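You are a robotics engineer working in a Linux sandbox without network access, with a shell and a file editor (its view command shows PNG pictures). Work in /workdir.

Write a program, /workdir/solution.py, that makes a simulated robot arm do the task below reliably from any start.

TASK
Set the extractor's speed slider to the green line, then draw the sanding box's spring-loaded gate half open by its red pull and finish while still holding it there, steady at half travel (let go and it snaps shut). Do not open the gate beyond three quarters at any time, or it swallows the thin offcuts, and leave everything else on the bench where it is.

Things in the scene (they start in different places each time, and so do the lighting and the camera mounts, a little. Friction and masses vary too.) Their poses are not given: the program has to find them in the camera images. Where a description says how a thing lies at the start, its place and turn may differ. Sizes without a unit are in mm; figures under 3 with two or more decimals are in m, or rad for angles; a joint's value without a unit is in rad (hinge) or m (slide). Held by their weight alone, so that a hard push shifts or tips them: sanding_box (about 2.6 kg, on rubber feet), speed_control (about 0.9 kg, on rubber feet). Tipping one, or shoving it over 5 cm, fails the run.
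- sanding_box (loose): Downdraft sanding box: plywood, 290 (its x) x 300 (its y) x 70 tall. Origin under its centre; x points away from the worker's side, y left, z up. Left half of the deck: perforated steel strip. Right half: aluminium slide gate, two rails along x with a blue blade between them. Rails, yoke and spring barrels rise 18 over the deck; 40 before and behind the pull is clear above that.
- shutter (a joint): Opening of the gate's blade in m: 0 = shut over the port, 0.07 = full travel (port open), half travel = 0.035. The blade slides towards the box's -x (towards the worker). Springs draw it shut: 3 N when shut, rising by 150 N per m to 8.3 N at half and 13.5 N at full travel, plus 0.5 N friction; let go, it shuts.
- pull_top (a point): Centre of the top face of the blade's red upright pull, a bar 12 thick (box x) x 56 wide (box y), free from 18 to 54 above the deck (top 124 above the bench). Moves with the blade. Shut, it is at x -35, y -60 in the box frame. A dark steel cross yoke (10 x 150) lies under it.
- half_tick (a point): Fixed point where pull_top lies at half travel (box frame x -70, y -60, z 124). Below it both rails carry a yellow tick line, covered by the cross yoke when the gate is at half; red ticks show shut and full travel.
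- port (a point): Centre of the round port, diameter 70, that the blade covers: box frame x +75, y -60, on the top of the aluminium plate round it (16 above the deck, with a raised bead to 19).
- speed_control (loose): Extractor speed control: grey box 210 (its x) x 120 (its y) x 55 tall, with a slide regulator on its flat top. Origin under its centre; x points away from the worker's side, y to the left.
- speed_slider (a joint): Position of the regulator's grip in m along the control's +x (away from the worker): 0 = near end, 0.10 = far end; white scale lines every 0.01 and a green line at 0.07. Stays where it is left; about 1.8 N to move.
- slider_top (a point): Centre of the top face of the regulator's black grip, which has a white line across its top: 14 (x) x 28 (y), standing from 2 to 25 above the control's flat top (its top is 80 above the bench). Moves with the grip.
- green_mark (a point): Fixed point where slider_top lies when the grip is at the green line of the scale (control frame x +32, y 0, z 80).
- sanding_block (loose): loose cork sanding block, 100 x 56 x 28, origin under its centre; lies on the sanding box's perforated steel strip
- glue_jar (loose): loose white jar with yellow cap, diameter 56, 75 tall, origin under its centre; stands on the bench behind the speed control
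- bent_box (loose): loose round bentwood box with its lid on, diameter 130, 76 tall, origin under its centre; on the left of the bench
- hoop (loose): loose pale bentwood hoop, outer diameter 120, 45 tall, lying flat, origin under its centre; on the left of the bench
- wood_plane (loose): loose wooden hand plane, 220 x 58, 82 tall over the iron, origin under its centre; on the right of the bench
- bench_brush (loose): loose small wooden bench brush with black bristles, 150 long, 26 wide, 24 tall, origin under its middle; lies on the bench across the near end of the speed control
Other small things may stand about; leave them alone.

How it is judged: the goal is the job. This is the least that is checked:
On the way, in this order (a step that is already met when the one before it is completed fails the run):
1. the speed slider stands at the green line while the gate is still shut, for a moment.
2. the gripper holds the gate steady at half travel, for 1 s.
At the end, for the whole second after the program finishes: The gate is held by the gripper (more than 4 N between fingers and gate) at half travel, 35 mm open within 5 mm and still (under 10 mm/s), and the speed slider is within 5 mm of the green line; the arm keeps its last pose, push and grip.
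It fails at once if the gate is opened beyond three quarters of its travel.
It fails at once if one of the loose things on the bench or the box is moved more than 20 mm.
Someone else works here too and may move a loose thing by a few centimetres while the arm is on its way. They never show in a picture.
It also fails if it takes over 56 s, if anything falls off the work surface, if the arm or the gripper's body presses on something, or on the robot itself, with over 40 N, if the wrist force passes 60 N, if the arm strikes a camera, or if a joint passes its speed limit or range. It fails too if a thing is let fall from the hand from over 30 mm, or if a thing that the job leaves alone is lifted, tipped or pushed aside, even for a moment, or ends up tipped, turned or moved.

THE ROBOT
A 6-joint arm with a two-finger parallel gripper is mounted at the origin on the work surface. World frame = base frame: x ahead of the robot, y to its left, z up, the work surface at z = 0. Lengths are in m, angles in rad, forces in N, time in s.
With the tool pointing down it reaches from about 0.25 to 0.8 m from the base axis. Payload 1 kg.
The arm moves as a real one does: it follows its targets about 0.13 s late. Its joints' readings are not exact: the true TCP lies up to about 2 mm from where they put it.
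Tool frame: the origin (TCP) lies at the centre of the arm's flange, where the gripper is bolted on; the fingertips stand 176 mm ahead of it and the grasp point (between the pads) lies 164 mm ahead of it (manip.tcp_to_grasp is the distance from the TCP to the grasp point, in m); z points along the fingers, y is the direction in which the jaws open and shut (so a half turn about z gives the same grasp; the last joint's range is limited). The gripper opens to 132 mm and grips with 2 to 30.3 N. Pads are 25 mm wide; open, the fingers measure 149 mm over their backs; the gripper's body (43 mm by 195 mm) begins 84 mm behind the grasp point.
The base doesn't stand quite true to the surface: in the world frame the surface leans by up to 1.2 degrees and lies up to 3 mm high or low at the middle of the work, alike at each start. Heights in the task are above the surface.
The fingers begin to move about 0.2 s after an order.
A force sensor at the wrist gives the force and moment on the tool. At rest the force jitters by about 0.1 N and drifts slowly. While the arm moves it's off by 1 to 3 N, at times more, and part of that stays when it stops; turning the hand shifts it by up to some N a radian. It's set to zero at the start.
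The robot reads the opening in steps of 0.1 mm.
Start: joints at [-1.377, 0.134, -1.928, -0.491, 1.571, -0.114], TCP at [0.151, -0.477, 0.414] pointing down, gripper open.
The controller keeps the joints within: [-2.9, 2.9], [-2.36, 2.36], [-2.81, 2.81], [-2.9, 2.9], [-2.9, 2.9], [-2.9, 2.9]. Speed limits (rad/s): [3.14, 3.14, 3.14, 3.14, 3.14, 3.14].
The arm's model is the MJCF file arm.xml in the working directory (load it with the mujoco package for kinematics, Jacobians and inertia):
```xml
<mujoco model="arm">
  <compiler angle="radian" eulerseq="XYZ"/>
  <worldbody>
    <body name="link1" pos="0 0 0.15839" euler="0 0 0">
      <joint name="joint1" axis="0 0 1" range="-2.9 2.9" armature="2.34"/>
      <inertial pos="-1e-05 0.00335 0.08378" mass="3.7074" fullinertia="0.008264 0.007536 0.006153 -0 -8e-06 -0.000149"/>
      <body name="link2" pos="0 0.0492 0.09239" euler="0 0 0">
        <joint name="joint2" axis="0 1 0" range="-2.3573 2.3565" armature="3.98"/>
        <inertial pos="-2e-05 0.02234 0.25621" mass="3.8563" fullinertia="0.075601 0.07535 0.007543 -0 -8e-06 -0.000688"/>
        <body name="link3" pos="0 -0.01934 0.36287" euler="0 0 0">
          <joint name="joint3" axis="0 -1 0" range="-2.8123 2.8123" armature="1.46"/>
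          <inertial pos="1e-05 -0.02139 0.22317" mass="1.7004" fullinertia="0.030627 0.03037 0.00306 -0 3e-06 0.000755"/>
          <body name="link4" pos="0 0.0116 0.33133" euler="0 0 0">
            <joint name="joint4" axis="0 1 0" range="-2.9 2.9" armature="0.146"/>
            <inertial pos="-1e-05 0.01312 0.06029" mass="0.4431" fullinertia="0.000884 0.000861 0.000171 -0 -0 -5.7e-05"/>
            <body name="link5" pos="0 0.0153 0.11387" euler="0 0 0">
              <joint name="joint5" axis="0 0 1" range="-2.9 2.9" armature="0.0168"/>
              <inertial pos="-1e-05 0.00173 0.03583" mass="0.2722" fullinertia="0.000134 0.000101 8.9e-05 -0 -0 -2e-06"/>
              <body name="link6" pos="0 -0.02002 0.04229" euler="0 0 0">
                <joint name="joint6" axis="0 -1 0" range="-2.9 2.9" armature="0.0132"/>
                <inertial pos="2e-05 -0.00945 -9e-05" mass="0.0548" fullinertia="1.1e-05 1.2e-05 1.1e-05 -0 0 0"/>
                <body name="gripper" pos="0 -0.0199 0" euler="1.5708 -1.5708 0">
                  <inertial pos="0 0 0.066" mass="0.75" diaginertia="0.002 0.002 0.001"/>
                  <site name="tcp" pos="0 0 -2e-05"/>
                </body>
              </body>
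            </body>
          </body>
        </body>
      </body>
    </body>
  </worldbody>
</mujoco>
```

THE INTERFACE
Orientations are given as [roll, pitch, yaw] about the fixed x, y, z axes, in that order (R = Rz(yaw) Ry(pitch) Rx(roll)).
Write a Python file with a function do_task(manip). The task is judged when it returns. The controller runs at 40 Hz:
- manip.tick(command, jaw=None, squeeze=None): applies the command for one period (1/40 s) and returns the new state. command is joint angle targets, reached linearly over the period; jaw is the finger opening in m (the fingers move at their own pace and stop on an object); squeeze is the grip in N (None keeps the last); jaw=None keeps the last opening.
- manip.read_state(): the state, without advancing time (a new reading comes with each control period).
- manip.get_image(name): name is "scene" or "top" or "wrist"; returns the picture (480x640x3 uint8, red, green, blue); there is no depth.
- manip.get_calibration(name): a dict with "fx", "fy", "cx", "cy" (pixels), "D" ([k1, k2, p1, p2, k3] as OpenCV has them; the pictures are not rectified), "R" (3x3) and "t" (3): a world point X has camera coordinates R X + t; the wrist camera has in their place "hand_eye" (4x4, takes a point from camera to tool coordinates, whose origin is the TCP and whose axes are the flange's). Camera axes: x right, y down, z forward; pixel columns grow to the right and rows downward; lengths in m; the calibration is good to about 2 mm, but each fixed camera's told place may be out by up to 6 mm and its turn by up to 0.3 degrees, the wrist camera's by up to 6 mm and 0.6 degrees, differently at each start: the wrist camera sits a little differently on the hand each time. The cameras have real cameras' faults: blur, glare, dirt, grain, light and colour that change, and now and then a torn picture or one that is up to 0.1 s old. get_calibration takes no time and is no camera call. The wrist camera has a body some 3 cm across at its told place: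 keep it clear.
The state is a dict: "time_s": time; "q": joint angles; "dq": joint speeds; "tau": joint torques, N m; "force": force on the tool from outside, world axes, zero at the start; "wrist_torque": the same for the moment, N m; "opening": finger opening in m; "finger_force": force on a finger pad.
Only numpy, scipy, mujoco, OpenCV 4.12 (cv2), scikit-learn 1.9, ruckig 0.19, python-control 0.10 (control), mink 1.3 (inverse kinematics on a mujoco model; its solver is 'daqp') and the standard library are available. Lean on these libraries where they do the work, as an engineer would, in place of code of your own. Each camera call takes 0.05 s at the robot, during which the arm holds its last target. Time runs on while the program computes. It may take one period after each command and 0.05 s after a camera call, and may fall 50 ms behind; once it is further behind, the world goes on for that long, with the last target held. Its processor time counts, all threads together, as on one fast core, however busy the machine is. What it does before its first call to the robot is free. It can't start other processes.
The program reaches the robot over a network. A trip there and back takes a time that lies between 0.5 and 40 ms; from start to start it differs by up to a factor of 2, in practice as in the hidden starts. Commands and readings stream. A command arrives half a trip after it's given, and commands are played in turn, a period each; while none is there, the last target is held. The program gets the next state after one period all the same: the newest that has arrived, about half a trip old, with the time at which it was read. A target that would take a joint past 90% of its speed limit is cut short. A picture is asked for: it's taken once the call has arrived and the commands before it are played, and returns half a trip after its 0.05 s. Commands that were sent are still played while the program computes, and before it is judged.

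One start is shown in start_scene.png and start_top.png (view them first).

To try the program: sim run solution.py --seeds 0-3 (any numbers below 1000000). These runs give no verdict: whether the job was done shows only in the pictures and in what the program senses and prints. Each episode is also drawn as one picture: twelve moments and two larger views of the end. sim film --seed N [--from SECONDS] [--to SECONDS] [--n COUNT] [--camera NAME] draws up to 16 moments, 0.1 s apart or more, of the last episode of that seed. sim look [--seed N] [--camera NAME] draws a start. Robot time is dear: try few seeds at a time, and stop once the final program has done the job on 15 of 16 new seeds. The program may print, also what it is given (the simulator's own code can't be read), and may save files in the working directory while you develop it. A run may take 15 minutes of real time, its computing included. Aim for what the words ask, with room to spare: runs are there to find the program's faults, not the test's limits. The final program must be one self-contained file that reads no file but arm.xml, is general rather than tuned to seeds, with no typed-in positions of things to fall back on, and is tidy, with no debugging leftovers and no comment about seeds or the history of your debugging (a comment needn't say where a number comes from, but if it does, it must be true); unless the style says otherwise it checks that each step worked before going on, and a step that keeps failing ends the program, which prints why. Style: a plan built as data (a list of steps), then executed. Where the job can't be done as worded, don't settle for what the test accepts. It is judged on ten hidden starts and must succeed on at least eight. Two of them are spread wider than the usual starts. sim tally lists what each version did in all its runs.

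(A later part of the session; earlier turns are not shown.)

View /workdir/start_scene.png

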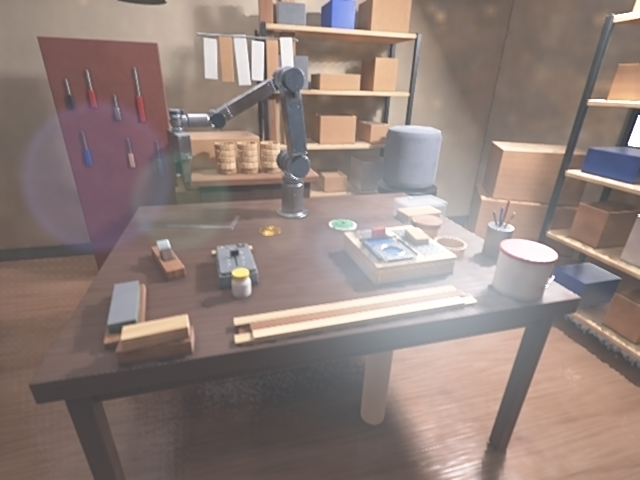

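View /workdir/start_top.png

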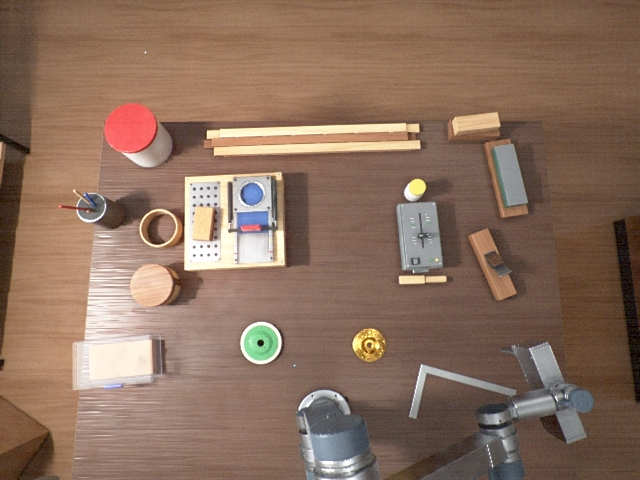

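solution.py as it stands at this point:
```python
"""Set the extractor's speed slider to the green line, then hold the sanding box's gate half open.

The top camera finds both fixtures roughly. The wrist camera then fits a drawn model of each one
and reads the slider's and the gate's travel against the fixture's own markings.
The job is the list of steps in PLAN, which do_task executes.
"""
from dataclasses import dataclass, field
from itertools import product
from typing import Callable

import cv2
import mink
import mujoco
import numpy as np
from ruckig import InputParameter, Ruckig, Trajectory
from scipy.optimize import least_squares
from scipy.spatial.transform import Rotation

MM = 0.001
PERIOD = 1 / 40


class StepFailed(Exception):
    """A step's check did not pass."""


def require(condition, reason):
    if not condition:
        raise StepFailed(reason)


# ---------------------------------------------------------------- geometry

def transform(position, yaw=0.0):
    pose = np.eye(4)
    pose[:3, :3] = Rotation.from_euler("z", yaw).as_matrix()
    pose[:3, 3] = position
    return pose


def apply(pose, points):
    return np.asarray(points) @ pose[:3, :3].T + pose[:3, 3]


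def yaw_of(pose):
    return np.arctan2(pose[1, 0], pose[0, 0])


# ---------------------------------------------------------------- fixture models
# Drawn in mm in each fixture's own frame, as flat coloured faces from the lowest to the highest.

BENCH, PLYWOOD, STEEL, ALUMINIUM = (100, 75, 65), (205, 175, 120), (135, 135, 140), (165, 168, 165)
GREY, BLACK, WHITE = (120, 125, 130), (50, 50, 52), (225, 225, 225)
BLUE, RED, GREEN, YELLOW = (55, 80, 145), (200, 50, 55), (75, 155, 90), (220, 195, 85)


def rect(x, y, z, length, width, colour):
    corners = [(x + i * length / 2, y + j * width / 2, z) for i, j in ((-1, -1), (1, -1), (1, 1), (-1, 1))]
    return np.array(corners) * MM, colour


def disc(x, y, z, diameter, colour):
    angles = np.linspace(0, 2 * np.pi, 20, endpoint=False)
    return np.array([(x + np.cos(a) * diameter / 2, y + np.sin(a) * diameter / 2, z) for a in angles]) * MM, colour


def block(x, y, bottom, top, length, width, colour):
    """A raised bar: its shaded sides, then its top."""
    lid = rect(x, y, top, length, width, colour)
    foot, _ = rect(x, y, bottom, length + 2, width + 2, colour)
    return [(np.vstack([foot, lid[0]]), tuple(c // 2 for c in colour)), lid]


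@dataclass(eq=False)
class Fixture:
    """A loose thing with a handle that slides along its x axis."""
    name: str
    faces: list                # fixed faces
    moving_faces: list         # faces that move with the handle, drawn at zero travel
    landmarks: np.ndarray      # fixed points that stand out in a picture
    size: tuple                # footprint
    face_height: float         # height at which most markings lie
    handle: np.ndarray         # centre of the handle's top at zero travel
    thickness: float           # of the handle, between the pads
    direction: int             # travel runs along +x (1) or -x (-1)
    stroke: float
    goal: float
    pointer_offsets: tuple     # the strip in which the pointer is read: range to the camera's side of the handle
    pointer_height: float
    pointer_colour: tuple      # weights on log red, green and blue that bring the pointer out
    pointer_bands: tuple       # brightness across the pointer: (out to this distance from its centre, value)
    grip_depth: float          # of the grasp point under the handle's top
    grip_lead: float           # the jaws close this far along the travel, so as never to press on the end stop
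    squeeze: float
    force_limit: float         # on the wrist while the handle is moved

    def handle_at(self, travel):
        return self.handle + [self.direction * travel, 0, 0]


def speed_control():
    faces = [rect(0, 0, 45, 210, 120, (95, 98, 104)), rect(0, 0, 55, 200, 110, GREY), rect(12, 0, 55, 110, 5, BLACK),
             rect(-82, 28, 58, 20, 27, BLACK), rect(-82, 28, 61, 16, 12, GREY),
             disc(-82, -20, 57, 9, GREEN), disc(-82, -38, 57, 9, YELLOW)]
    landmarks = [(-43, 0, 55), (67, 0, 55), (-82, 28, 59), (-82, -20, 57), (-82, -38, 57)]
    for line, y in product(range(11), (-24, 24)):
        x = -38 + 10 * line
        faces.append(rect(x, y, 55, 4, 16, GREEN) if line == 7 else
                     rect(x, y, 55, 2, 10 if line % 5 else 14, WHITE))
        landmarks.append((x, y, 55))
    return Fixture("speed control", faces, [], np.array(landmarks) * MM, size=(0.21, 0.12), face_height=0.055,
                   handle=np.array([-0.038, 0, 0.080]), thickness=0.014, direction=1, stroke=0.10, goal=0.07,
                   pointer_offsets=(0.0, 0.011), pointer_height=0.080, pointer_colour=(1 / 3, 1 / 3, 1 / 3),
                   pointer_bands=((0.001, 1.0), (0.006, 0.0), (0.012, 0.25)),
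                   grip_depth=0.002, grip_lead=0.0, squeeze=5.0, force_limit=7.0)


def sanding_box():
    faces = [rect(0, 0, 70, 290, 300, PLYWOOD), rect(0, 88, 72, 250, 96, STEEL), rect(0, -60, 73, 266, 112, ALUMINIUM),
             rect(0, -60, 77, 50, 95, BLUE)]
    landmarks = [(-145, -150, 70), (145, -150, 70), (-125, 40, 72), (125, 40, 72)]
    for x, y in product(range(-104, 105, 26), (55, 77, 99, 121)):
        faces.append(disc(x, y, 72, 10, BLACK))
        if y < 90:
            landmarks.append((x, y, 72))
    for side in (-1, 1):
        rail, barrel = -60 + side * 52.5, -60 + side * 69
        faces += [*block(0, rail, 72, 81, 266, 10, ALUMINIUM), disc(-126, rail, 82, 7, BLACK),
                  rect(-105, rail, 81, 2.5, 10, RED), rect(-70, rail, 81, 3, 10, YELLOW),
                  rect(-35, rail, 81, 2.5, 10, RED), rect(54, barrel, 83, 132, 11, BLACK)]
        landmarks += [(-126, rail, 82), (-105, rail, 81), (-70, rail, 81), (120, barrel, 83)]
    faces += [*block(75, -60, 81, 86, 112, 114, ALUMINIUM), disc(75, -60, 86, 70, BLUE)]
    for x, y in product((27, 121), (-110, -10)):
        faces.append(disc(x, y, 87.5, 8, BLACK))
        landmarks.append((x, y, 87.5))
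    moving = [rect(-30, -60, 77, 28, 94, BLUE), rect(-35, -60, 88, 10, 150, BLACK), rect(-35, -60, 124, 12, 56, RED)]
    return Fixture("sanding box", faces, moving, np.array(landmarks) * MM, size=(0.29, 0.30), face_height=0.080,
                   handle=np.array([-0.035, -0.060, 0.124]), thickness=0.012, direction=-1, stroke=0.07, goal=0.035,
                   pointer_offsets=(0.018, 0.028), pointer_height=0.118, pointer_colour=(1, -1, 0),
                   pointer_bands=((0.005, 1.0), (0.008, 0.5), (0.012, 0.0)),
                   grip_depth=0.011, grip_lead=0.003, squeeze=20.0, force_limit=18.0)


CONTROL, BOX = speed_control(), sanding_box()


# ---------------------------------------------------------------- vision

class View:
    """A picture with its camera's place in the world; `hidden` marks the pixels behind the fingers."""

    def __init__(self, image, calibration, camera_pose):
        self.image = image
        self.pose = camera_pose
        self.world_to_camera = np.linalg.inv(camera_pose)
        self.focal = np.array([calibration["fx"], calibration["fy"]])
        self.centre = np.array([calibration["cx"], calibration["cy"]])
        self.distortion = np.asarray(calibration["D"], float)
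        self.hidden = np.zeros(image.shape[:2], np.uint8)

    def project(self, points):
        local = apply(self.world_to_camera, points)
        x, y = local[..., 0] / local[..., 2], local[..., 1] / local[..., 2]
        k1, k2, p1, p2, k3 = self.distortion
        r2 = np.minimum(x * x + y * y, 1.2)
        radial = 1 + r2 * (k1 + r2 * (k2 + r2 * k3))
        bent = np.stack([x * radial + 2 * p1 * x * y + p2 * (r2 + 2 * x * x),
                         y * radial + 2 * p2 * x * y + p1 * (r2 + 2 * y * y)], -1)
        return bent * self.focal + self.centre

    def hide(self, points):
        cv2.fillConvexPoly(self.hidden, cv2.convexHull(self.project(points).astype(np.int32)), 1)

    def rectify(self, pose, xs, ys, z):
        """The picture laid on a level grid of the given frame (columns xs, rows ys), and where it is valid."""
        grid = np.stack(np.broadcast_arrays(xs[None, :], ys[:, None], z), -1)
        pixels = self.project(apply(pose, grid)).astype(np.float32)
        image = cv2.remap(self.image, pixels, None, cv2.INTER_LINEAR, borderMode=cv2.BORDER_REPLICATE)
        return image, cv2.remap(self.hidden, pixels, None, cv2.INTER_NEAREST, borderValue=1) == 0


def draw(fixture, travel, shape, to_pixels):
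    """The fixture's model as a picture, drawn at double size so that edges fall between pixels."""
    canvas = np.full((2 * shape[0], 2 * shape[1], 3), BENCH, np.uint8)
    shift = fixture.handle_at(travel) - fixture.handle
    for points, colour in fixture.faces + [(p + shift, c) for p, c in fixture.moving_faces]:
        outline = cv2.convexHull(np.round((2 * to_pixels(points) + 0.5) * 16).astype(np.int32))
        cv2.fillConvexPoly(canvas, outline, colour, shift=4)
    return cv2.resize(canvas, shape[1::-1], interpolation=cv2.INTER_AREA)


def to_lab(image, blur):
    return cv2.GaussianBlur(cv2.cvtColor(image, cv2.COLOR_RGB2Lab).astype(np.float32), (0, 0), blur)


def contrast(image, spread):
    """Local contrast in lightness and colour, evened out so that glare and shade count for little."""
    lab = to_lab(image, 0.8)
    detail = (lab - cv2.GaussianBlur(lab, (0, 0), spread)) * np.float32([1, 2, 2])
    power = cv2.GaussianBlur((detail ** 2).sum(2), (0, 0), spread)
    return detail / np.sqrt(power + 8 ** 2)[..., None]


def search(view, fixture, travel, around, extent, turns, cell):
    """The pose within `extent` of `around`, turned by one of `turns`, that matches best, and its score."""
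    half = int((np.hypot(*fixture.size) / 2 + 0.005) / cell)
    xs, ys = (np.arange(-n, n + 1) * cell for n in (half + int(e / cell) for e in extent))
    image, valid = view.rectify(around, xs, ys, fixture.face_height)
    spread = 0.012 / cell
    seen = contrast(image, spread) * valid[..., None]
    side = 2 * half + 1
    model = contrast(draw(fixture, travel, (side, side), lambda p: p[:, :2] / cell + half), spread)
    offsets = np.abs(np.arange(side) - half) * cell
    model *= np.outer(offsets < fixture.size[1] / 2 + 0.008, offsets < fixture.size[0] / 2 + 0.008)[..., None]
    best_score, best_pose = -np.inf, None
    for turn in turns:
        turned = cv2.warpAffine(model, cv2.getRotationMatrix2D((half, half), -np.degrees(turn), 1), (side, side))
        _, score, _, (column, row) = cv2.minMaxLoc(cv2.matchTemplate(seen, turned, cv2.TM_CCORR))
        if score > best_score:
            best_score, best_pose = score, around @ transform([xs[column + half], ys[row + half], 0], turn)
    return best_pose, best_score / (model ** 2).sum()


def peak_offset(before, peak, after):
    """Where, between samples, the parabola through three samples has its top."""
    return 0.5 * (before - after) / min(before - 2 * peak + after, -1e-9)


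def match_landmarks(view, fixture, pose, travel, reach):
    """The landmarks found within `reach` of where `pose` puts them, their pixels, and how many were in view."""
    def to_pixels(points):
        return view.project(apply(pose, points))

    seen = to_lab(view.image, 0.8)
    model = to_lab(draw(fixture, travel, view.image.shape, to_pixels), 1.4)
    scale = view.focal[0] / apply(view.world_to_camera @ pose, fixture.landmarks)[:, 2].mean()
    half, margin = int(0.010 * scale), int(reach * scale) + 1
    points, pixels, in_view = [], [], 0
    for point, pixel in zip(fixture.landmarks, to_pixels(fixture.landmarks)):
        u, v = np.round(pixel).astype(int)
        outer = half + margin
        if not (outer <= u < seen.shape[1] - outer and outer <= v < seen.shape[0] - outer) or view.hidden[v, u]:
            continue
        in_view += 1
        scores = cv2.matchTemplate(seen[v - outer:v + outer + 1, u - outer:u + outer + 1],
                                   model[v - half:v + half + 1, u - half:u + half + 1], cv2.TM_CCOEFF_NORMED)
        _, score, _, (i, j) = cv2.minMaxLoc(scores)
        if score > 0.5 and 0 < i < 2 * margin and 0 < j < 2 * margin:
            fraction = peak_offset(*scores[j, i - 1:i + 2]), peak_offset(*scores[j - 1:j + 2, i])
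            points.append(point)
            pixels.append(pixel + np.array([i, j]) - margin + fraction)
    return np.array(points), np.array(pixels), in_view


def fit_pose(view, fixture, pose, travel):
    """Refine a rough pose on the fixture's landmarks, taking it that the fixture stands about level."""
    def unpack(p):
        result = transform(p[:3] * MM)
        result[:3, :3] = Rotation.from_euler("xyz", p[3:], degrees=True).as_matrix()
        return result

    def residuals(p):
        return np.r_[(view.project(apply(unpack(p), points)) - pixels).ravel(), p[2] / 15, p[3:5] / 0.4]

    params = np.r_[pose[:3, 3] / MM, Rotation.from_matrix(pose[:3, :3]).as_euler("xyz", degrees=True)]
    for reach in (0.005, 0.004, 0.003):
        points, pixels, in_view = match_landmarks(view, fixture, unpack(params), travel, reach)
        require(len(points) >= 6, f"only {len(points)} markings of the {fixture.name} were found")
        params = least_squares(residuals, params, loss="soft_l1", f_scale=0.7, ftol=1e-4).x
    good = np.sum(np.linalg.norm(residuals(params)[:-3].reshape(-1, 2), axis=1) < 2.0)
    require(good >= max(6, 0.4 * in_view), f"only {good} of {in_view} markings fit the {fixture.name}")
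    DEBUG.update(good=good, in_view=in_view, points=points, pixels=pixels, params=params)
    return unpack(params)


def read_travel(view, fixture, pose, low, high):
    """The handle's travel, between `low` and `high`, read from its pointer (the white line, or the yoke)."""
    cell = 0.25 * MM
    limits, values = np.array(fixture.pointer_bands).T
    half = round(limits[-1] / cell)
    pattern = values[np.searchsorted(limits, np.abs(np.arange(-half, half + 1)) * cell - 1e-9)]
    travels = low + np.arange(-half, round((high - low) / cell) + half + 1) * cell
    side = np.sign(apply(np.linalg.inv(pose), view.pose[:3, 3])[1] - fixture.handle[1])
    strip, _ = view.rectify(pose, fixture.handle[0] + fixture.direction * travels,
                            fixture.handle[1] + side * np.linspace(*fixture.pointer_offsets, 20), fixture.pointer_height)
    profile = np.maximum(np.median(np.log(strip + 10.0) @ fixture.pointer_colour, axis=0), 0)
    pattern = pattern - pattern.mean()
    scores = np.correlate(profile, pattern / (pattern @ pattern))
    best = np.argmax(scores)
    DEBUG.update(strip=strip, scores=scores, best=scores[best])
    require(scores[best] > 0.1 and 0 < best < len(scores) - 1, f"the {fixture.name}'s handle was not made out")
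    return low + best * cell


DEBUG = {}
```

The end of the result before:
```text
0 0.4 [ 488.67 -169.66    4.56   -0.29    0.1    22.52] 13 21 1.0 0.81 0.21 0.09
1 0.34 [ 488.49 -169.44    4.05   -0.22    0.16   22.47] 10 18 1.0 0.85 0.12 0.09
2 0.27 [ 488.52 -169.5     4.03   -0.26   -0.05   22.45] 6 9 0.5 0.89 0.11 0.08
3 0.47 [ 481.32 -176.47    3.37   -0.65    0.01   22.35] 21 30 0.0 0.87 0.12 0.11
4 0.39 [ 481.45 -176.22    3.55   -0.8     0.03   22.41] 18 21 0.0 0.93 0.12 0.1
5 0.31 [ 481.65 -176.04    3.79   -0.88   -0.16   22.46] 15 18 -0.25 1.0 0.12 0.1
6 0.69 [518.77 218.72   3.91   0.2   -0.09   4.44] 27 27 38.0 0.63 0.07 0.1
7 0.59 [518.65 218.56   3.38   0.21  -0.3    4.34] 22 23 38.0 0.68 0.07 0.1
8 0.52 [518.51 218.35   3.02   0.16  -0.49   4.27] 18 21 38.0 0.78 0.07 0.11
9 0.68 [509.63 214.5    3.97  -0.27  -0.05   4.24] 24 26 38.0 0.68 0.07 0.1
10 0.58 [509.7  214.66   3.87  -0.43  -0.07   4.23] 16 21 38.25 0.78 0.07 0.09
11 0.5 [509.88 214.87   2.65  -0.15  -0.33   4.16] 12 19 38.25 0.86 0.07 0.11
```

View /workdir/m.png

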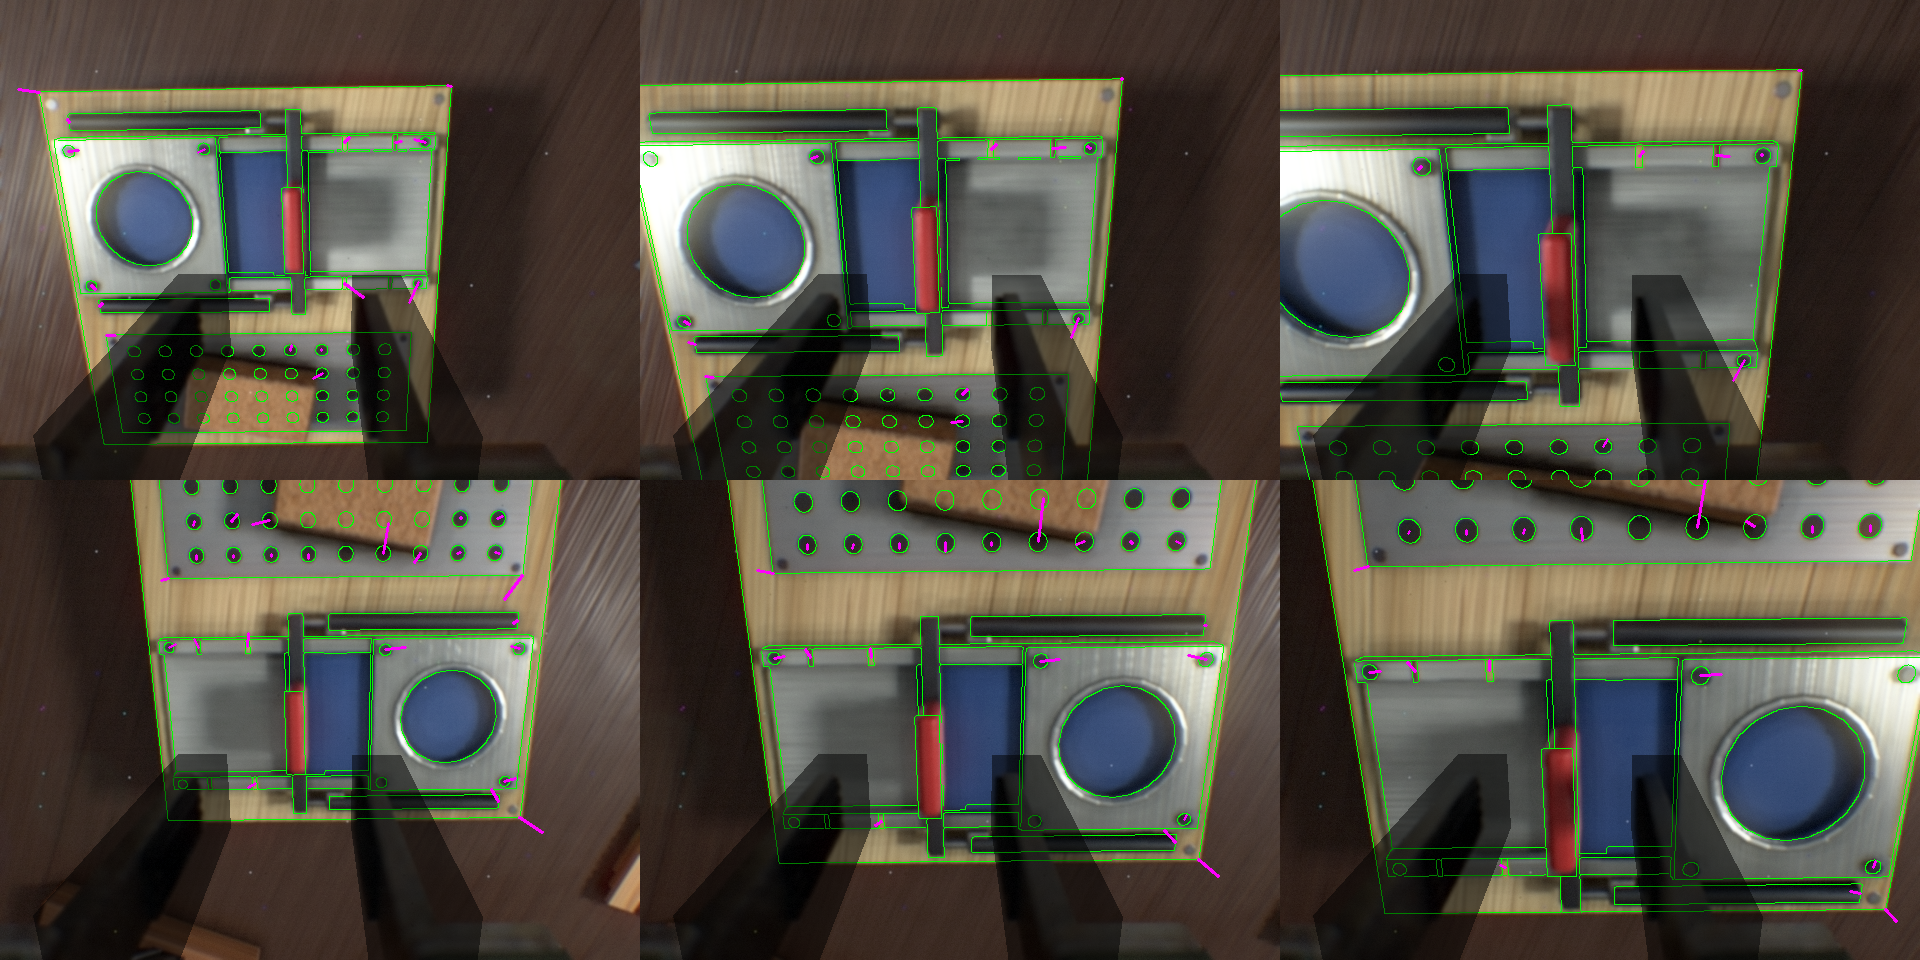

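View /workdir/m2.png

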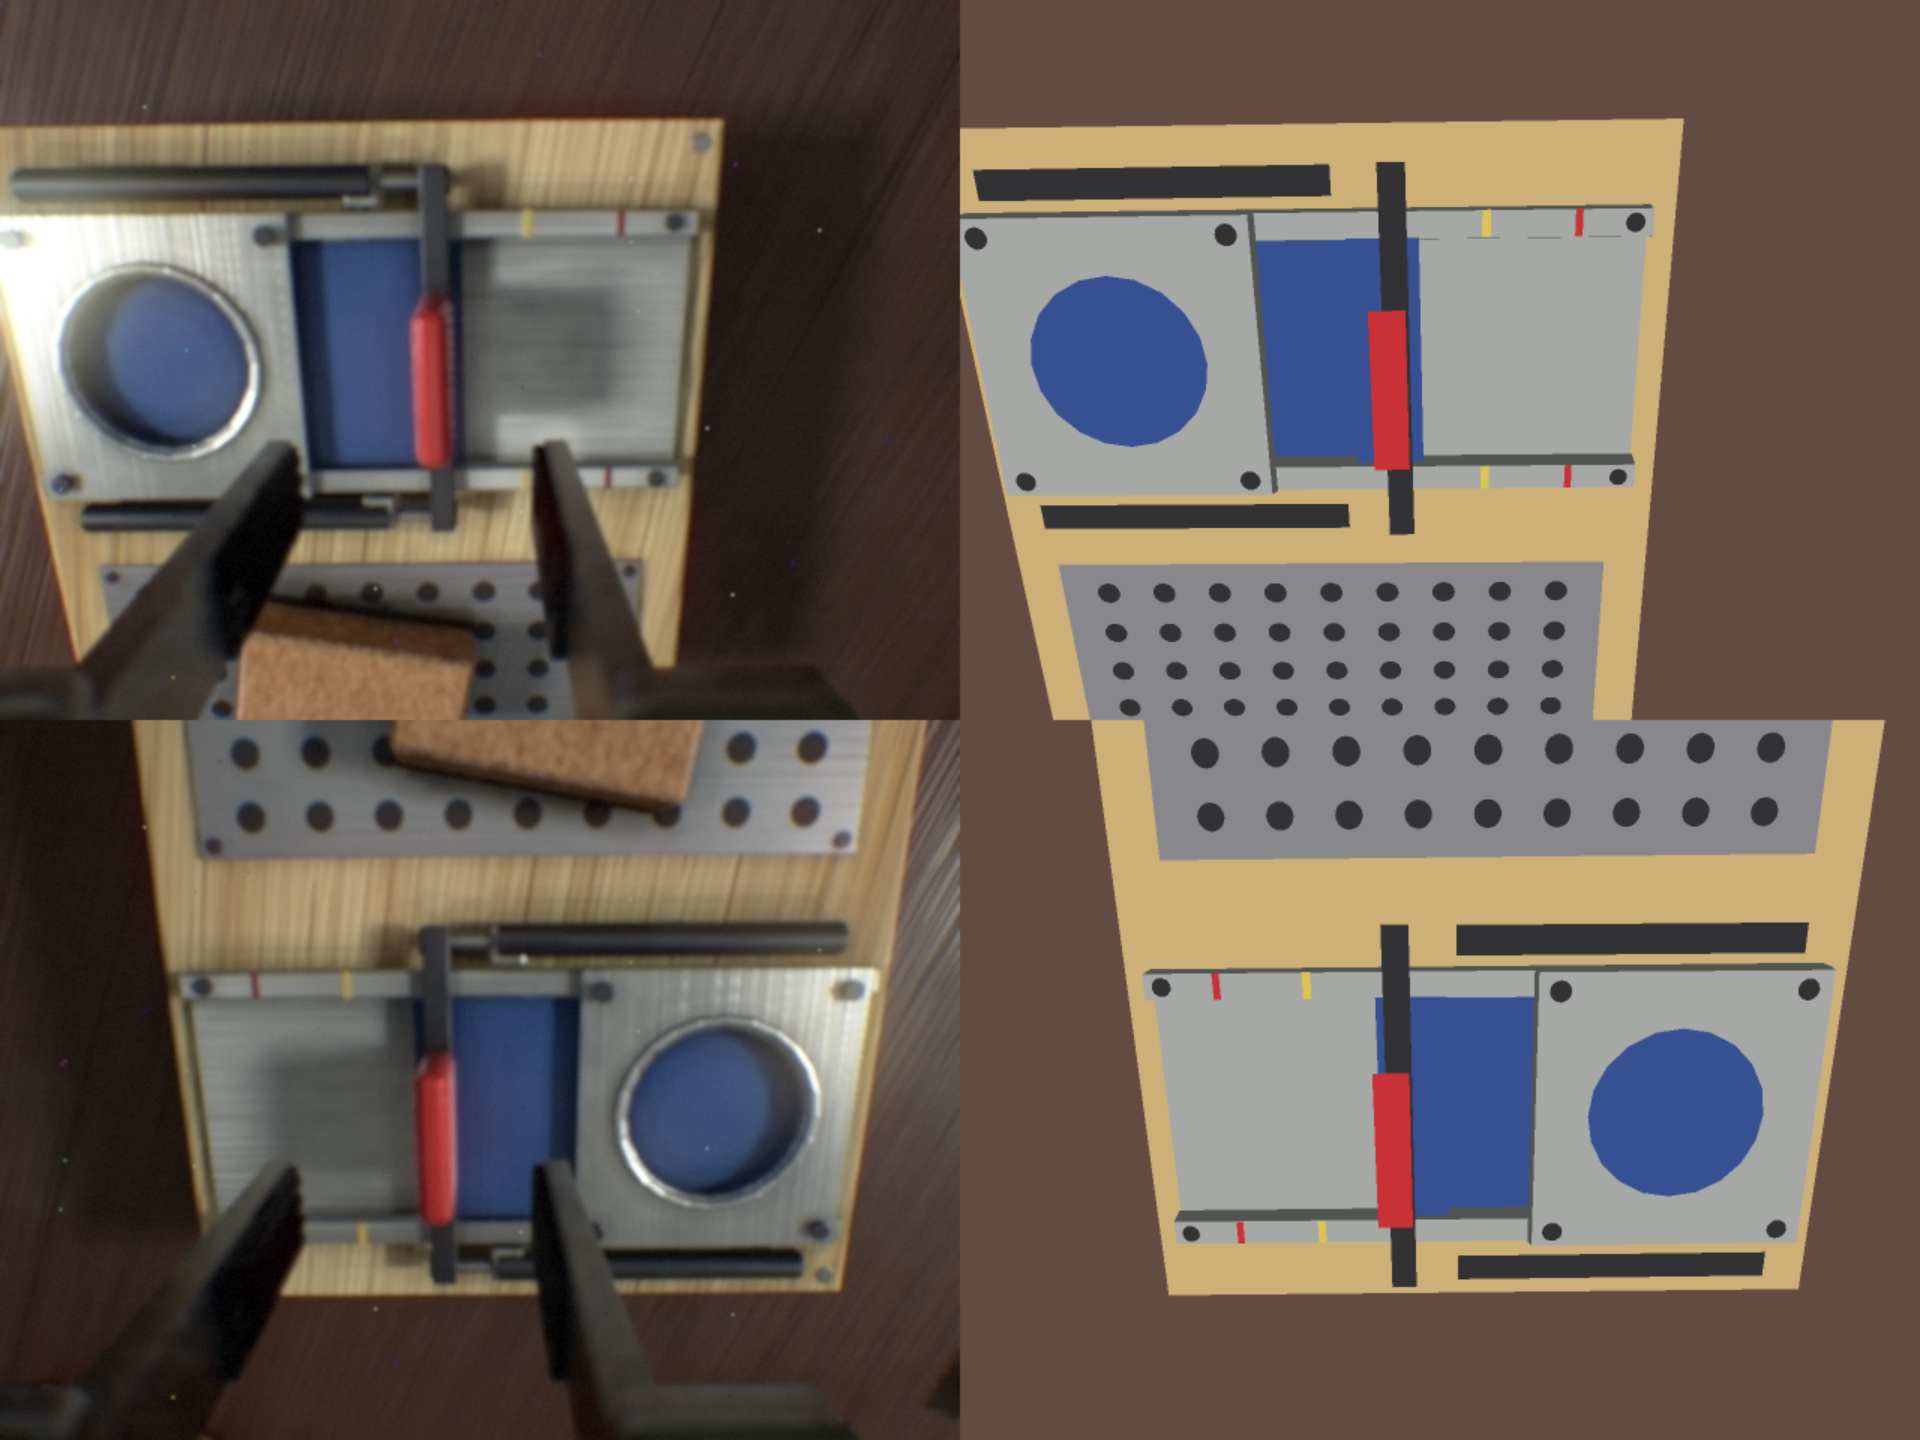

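```bash
cd /workdir; python3 - <<'E'
s=open('solution.py').read()
s=s.replace("from dataclasses import dataclass, field","from collections import Counter\nfrom dataclasses import dataclass")
s=s.replace("rect(0, -60, 73, 266, 112, ALUMINIUM),\n             rect(0, -60, 77, 50, 95, BLUE)]","rect(0, -60, 73, 266, 112, STEEL),\n             rect(0, -60, 77, 50, 95, BLUE), disc(-119, 45, 73, 6, BLACK), disc(119, 45, 73, 6, BLACK)]")
s=s.replace("(-125, 40, 72), (125, 40, 72)]","(-119, 45, 73), (119, 45, 73)]")
s=s.replace("block(0, rail, 72, 81","block(0, rail, 76, 81")
s=s.replace("(120, barrel, 83)]","(120, barrel, 83),\n                      (19, rail - side * 5, 83)]")
s=s.replace("    DEBUG.update(good=good, in_view=in_view, points=points, pixels=pixels, params=params)\n","")
s=s.replace("    DEBUG.update(strip=strip, scores=scores, best=scores[best])\n","")
s=s.replace("axis=1) < 2.0)","axis=1) < 2.5)")
s=s.replace("(the white line, or the yoke)","(the white line, or the red pull)")
s=s.replace("    offsets = np.abs(np.arange(side)","    offsets = np.abs(np.arange(side)")
s=s[:s.index("DEBUG = {}")]
s+='''# ---------------------------------------------------------------- the robot

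FAST = (0.40, 1.0, 5.0)        # limits on speed, acceleration and jerk, in m and s
GENTLE = (0.05, 0.25, 2.0)
TURN_RADIUS = 0.19             # a turn of the hand is timed like a move along a circle this size
TURN_RANGE = 2.6               # how far the last joint lets the hand turn from the arm's bearing
FINGERTIP = 0.012              # beyond the grasp point


class Robot:
    """The arm with its hand pointing down. A hand pose is the grasp point and the tool's yaw: [x, y, z, yaw]."""

    def __init__(self, manip):
        self.manip = manip
        model = mujoco.MjModel.from_xml_path("arm.xml")
        self.kinematics = mink.Configuration(model)
        self.task = mink.FrameTask("tcp", "site", position_cost=1.0, orientation_cost=1.0)
        self.limits = [mink.ConfigurationLimit(model)]
        self.state = manip.read_state()
        self.joints = np.array(self.state["q"])
        self.target = self.hand()
        self.hand_eye = np.array(manip.get_calibration("wrist")["hand_eye"])

    def tool(self):
        self.kinematics.update(np.array(self.state["q"]))
        return self.kinematics.get_transform_frame_to_world("tcp", "site").as_matrix()

    def hand(self):
        tool = self.tool()
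        return np.r_[apply(tool, [0, 0, self.manip.tcp_to_grasp]), yaw_of(tool)]

    def aim(self, hand):
        tool = transform(hand[:3] + [0, 0, self.manip.tcp_to_grasp], hand[3]) @ np.diag([1, -1, -1, 1])
        self.task.set_target(mink.SE3.from_matrix(tool))
        self.kinematics.update(self.joints)
        for _ in range(2):
            change = mink.solve_ik(self.kinematics, [self.task], 1.0, "daqp", damping=1e-6, limits=self.limits)
            self.kinematics.integrate_inplace(change, 1.0)
        self.joints, self.target = self.kinematics.q.copy(), hand

    def tick(self, **gripper):
        self.state = self.manip.tick(self.joints, **gripper)

    def wait(self, seconds):
        """Hold still, and return the mean wrist force meanwhile."""
        forces = []
        for _ in range(round(seconds / PERIOD)):
            self.tick()
            forces.append(self.state["force"])
        return np.mean(forces, axis=0)

    def move(self, goal, limits=FAST, force_limit=20.0):
        """Move the hand in a straight line; give way and fail if the wrist force changes by more than the limit."""
        start, way = self.target, np.asarray(goal) - self.target
        length = max(np.linalg.norm(way[:3]), abs(way[3]) * TURN_RADIUS, 1e-6)
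        request, trajectory = InputParameter(1), Trajectory(1)
        request.current_position, request.target_position = [0.0], [length]
        request.max_velocity, request.max_acceleration, request.max_jerk = ([limit] for limit in limits)
        Ruckig(1).calculate(request, trajectory)
        force_before = np.array(self.state["force"])
        for time in np.arange(PERIOD, trajectory.duration + PERIOD, PERIOD):
            self.aim(start + way * trajectory.at_time(min(time, trajectory.duration))[0][0] / length)
            self.tick()
            force = np.linalg.norm(self.state["force"] - force_before)
            if force > force_limit:
                self.aim(np.r_[self.hand()[:3], self.target[3]])
                self.wait(0.2)
                raise StepFailed(f"the hand met {force:.0f} N of resistance")

    def set_jaws(self, opening, squeeze=None):
        """Order the fingers to an opening and wait until they have stopped."""
        self.tick(jaw=opening, squeeze=squeeze)
        self.wait(0.35)
        for _ in range(25):
            before = self.state["opening"]
            self.wait(0.1)
            if abs(self.state["opening"] - before) < 0.25 * MM:
                break

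    def picture(self, camera):
        """The median of three frames, which takes out a torn or stale one."""
        a, b, c = (self.manip.get_image(camera) for _ in range(3))
        return np.maximum(np.minimum(a, b), np.minimum(np.maximum(a, b), c))

    def top_view(self):
        calibration = self.manip.get_calibration("top")
        world_to_camera = transform(calibration["t"])
        world_to_camera[:3, :3] = calibration["R"]
        return View(self.picture("top"), calibration, np.linalg.inv(world_to_camera))

    def wrist_view(self):
        self.wait(0.35)
        image = self.picture("wrist")
        self.tick()
        tool, gap = self.tool(), self.state["opening"] / 2
        view = View(image, self.manip.get_calibration("wrist"), tool @ self.hand_eye)
        for side in (-1, 1):
            finger = product((-0.015, 0.015), (side * (gap - 0.002), side * (gap + 0.012)), (0.09, 0.178))
            view.hide(apply(tool, list(finger)))
        return view


# ---------------------------------------------------------------- the steps

WORK_AREA = transform([0.53, 0, 0])    # the part of the bench that the arm reaches, searched for the fixtures
WORK_EXTENT = (0.28, 0.52)
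ANY_TURN = np.radians(np.arange(-80, 81, 4))
HOVER = 0.19                           # height of the grasp point for looking and for crossing the bench
JAWS_WIDE, JAWS_NARROW = 0.13, 0.05
TOLERANCE = 1.2 * MM                   # on a handle's travel while it is being set
ACCEPTANCE = 2.5 * MM                  # and in the check afterwards


class Job:
    """The robot, and what is known so far about each fixture."""

    def __init__(self, manip):
        self.robot = Robot(manip)
        self.pose = {}
        self.travel = {CONTROL: 0.0, BOX: 0.0}
        self.gripped_at = None         # hand pose at which the jaws closed, while they hold a handle
        self.force_unloaded = None     # wrist force just before that

    def look(self, fixture):
        """Update the fixture's pose and travel from the wrist camera, allowing for its having been moved."""
        for tries_left in (2, 1, 0):
            view, pose = self.robot.wrist_view(), self.pose[fixture]
            try:
                if self.gripped_at is None:
                    travel, window = self.travel[fixture], (-0.008, fixture.stroke + 0.008)
                    pose, _ = search(view, fixture, travel, transform(pose[:3, 3], yaw_of(pose)),
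                                     (0.08, 0.08), np.radians(np.arange(-20, 21, 2)), cell=2 * MM)
                else:
                    travel = self.travel_at_hand(fixture)
                    window = travel - 0.008, travel + 0.008
                pose = fit_pose(view, fixture, pose, travel)
                self.travel[fixture] = read_travel(view, fixture, pose, *window)
                self.pose[fixture] = pose
                return
            except StepFailed:
                if not tries_left:
                    raise

    def axis(self, fixture):
        """The direction of the handle's travel in the world."""
        yaw = yaw_of(self.pose[fixture])
        return fixture.direction * np.array([np.cos(yaw), np.sin(yaw), 0])

    def travel_at_hand(self, fixture):
        """The travel that the handle has if it is between the jaws."""
        return (self.robot.hand()[:3] - apply(self.pose[fixture], fixture.handle)) @ self.axis(fixture)

    def grasp(self, fixture):
        """The hand pose that grips the handle, with the camera on the fixture's left if the wrist allows."""
        pose = self.pose[fixture]
        point = apply(pose, fixture.handle_at(self.travel[fixture] + fixture.grip_lead)) - [0, 0, fixture.grip_depth]
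        yaw = yaw_of(pose) + np.pi / 2
        if yaw - np.arctan2(point[1], point[0]) > TURN_RANGE:
            yaw -= np.pi
        return np.r_[point, yaw]

    def check_grip(self, fixture):
        opening, force = self.robot.state["opening"], self.robot.state["finger_force"]
        require(abs(opening - fixture.thickness) < 3 * MM and force > 0.4 * fixture.squeeze,
                f"the handle is not in the jaws (opening {opening / MM:.1f} mm, force {force:.1f} N)")


def at_height(hand, z):
    return np.r_[hand[:2], z, hand[3]]


def survey(job, _):
    """Find both fixtures roughly. The wrist camera confirms each before anything is touched."""
    view = job.robot.top_view()
    for fixture in (CONTROL, BOX):
        job.pose[fixture], _ = search(view, fixture, 0.0, WORK_AREA, WORK_EXTENT, ANY_TURN, cell=4 * MM)


def sweep(job, fixture):
    """Search the work area for a fixture with the wrist camera, when it is not where the top camera saw it."""
    robot, finds = job.robot, []
    robot.move(at_height(robot.target, 0.33))
    for y in np.copysign(0.4 * WORK_EXTENT[1], robot.target[1]) * np.array([1, -1]):
        robot.move([WORK_AREA[0, 3], y, 0.33, 0.0])
        finds.append(search(robot.wrist_view(), fixture, 0.0, WORK_AREA, WORK_EXTENT, ANY_TURN, cell=4 * MM))
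    job.pose[fixture], _ = max(finds, key=lambda find: find[1])


def hover(job, fixture):
    job.robot.tick(jaw=JAWS_WIDE)
    job.robot.move(at_height(job.grasp(fixture), HOVER))
    job.look(fixture)


def calibrate_camera(job, fixture):
    """Correct the wrist camera's place on the hand, from how far the fixture seems to move when the hand turns."""
    robot, home = job.robot, job.robot.target
    bearing = np.arctan2(home[1], home[0])
    turned = np.r_[home[:3], np.clip(home[3] - np.copysign(np.pi, home[3] - bearing),
                                     bearing - TURN_RANGE, bearing + TURN_RANGE)]

    def sighting():
        return apply(job.pose[fixture], fixture.handle_at(fixture.goal))[:2], robot.tool()[:2, :2]

    first, _ = sighting()
    robot.move(turned)
    job.look(fixture)
    opposite, opposite_axes = sighting()
    robot.move(home)
    job.look(fixture)
    last, axes = sighting()
    require(np.linalg.norm(last - first) < 2 * MM, f"the {fixture.name} was moved meanwhile")
    offset = np.linalg.solve(axes - opposite_axes, opposite - (first + last) / 2)
    require(np.linalg.norm(offset) < 15 * MM, f"the camera seems {np.linalg.norm(offset) / MM:.0f} mm out of place")
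    robot.hand_eye[:2, 3] += offset
    job.pose[fixture][:2, 3] += axes @ offset


def straddle(job, fixture):
    """Line up just over the handle, then lower the open fingers on both sides of it."""
    robot = job.robot

    def misalignment():
        job.look(fixture)
        error = job.grasp(fixture) - robot.target
        return np.linalg.norm(error[:2]) + 0.05 * abs(error[3])

    robot.tick(jaw=JAWS_NARROW)
    for tries_left in (2, 1, 0):
        robot.move(job.grasp(fixture) + [0, 0, fixture.grip_depth + FINGERTIP + 0.02, 0])
        if misalignment() < 4 * MM:
            break
        require(tries_left, f"the {fixture.name} does not stay put")
    robot.move(job.grasp(fixture), GENTLE, force_limit=6.0)
    require(misalignment() < 3 * MM, f"the {fixture.name} was moved meanwhile")


def grip(job, fixture):
    job.force_unloaded = job.robot.wait(0.15)
    job.gripped_at = job.robot.target
    job.robot.set_jaws(0.0, fixture.squeeze)
    job.check_grip(fixture)


def slide(job, fixture):
    """Carry the handle to its goal, and trim its travel by what the camera reads."""
    robot, travel = job.robot, job.travel_at_hand(fixture)
    for _ in range(4):
        distance = fixture.goal - travel
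        require(abs(job.travel_at_hand(fixture) + distance - fixture.goal) < 7 * MM,
                "the camera and the arm disagree about the handle's travel")
        robot.move(robot.target + np.r_[distance * job.axis(fixture), 0], GENTLE, fixture.force_limit)
        job.look(fixture)
        job.check_grip(fixture)
        travel = job.travel[fixture]
        if abs(travel - fixture.goal) < TOLERANCE:
            return
    check_travel(job, fixture)


def check_travel(job, fixture):
    travel = job.travel[fixture]
    require(abs(travel - fixture.goal) < ACCEPTANCE,
            f"the {fixture.name}'s handle stands at {travel / MM:.1f} mm, not {fixture.goal / MM:.0f} mm")


def withdraw(job, fixture):
    """Let go and rise. The gate is first eased back, so that it does not snap shut."""
    robot = job.robot
    if job.gripped_at is not None:
        if fixture is BOX:
            robot.move(job.gripped_at, GENTLE)
            robot.wait(0.2)
            job.travel[BOX] = 0.0
        job.gripped_at = None
        robot.set_jaws(JAWS_NARROW)
    robot.move(at_height(robot.target, HOVER))


def release(job, fixture):
    withdraw(job, fixture)
    job.look(fixture)
    check_travel(job, fixture)


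def hold(job, fixture):
    """Keep still, then check that the handle is in the jaws, at its goal and pulling against the hand."""
    pull = (job.force_unloaded - job.robot.wait(1.2)) @ job.axis(fixture)
    job.look(fixture)
    job.check_grip(fixture)
    check_travel(job, fixture)
    require(pull > 4.0, f"the springs pull with only {pull:.1f} N")


def look_again(job, fixture):
    withdraw(job, fixture)
    hover(job, fixture)


# ---------------------------------------------------------------- the plan

@dataclass(frozen=True)
class Step:
    name: str
    action: Callable
    fixture: Fixture = None
    recovery: Callable = look_again    # done after a failure,
    resume: str = None                 # before going on from this step (by default the same one)


PLAN = [
    Step("survey the bench", survey),
    Step("find the speed control", hover, CONTROL, recovery=sweep),
    Step("calibrate the wrist camera", calibrate_camera, CONTROL),
    Step("reach round the slider", straddle, CONTROL),
    Step("grip the slider", grip, CONTROL, resume="reach round the slider"),
    Step("slide it to the green line", slide, CONTROL, resume="reach round the slider"),
    Step("let go of the slider", release, CONTROL, resume="reach round the slider"),
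    Step("find the sanding box", hover, BOX, recovery=sweep),
    Step("reach round the pull", straddle, BOX),
    Step("grip the pull", grip, BOX, resume="reach round the pull"),
    Step("draw the gate half open", slide, BOX, resume="reach round the pull"),
    Step("hold the gate", hold, BOX, resume="reach round the pull"),
]
ATTEMPTS = 3


def do_task(manip):
    job, failures, index = Job(manip), Counter(), 0
    names = [step.name for step in PLAN]
    while index < len(PLAN):
        step = PLAN[index]
        try:
            step.action(job, step.fixture)
            index += 1
        except StepFailed as reason:
            failures[step.name] += 1
            print(f"Could not {step.name}: {reason}.")
            try:
                require(failures[step.name] < ATTEMPTS, f"it failed {ATTEMPTS} times")
                step.recovery(job, step.fixture)
            except StepFailed as last_reason:
                print(f"Giving up on '{step.name}': {last_reason}.")
                return
            index = names.index(step.resume or step.name)
    print(f"Done: slider at {job.travel[CONTROL] / MM:.1f} mm, gate held {job.travel[BOX] / MM:.1f} mm open.")
'''
open('solution.py','w').write(s)
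E
cat > tail.py <<'E'


import pickle as _p, time as _t
np.set_printoptions(precision=1,suppress=True,linewidth=200)
_log=[];_tr=[]
_look=Job.look;_wv=Robot.wrist_view;_tick=Robot.tick;_do=do_task;_ml=match_landmarks;_last={}
def match_landmarks(*a):
    r=_ml(*a);_last['m']=(len(r[0]),r[2]);return r
def _wv2(self):
    v=_wv(self);_last['v']=v;_last['n']=_last.get('n',0)+1;return v
def _look2(self,f):
    pr=self.pose[f].copy();tr=self.travel[f];_last['n']=0;ok=False
    try:
        _look(self,f);ok=True
    finally:
        st=self.robot.state;p=self.pose[f]
        print(f"{st['time_s']:5.1f} {f.name[:5]} ok={ok} n={_last['n']} {_last.get('m')}",p[:3,3]*1000,f"yaw {np.degrees(yaw_of(p)):.1f} tr {self.travel[f]*1000:.1f} hand {self.travel_at_hand(f)*1000:.1f} F",np.array(st['force']),f"op {st['opening']*1000:.1f} ff {st['finger_force']:.1f}")
        v=_last['v'];_log.append(dict(f=f.name,img=v.image,cam=v.pose,hidden=v.hidden,prior=pr,ptr=tr,pose=p.copy(),tr=self.travel[f],held=self.gripped_at is not None,ok=ok,t=st['time_s']))
def _tick2(self,**k):
    _tick(self,**k);s=self.state;_tr.append(np.r_[s['time_s'],s['force'],s['opening'],s['finger_force'],s['q'],self.target])
Job.look=_look2;Robot.wrist_view=_wv2;Robot.tick=_tick2
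def do_task(manip):
    _log.clear();_tr.clear()
    _do(manip)
    n=f'data/run_{int(_t.time()*100)}.pkl';print(n)
    _p.dump((manip.get_calibration('wrist'),_log,np.array(_tr)),open(n,'wb'))
E
cat solution.py tail.py > dbg.py; sim run dbg.py --seeds 1
```

```text
seed 1: ran (29.4 s, 2.81 s of it while the program computed)
  peaks (forces smoothed over 0.04 s; joint_speed as a share of its limit): {'wrist_N': 8.84, 'joint_speed': 0.67}
  printed:
      3.8 speed ok=True n=1 (26, 26) [509.7 214.7   3.7] yaw 4.3 tr 38.0 hand -3.0 F [-0.4  0.7 -0. ] op 130.0 ff 0.0
      6.7 speed ok=True n=1 (27, 27) [518.3 218.6   4.4] yaw 4.5 tr 37.8 hand -11.8 F [-0.3 -0.   0.4] op 130.0 ff 0.0
      9.5 speed ok=True n=1 (26, 26) [509.7 214.5   3.8] yaw 4.3 tr 38.0 hand -2.9 F [-0.4  0.8  0. ] op 130.0 ff 0.0
     11.1 speed ok=True n=1 (18, 23) [514.4 216.    3.1] yaw 4.3 tr 38.2 hand 37.9 F [-0.2  0.7 -0. ] op 50.0 ff 0.0
     12.8 speed ok=True n=1 (15, 21) [514.3 216.3   2.8] yaw 4.2 tr 38.2 hand 38.7 F [-0.5  0.7  0.2] op 50.0 ff 0.0
    Could not slide it to the green line: the hand met 8 N of resistance.
     16.5 speed ok=True n=1 (27, 27) [514.3 216.1   3.9] yaw 4.3 tr 39.2 hand 38.2 F [-0.4  0.6 -0. ] op 129.8 ff 0.0
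     18.0 speed ok=True n=1 (18, 23) [514.  216.2   2.6] yaw 4.3 tr 39.2 hand 39.7 F [-0.4  0.8  0. ] op 50.0 ff 0.0
     19.8 speed ok=True n=1 (15, 21) [514.3 216.3   2.8] yaw 4.2 tr 39.5 hand 39.2 F [-0.2  0.7  0. ] op 50.0 ff 0.0
    Could not slide it to the green line: the hand met 8 N of resistance.
     23.4 speed ok=True n=1 (27, 27) [514.4 216.1   4. ] yaw 4.3 tr 39.8 hand 39.1 F [-0.2  0.7  0.2] op 129.6 ff 0.0
     25.0 speed ok=True n=1 (19, 23) [514.1 216.    2.7] yaw 4.3 tr 40.0 hand 40.3 F [0.2 0.9 0.4] op 50.0 ff 0.0
     26.7 speed ok=True n=1 (16, 22) [514.3 216.    2.9] yaw 4.3 tr 40.0 hand 39.9 F [-0.1  0.5 -0.1] op 50.0 ff 0.0
    Could not slide it to the green line: the hand met 8 N of resistance.
    Giving up on 'slide it to the green line': it failed 3 times.
    data/run_179921968578.pkl
seed 1 drawn, picture: /workdir/pics/film_3_1.png
1 run
```

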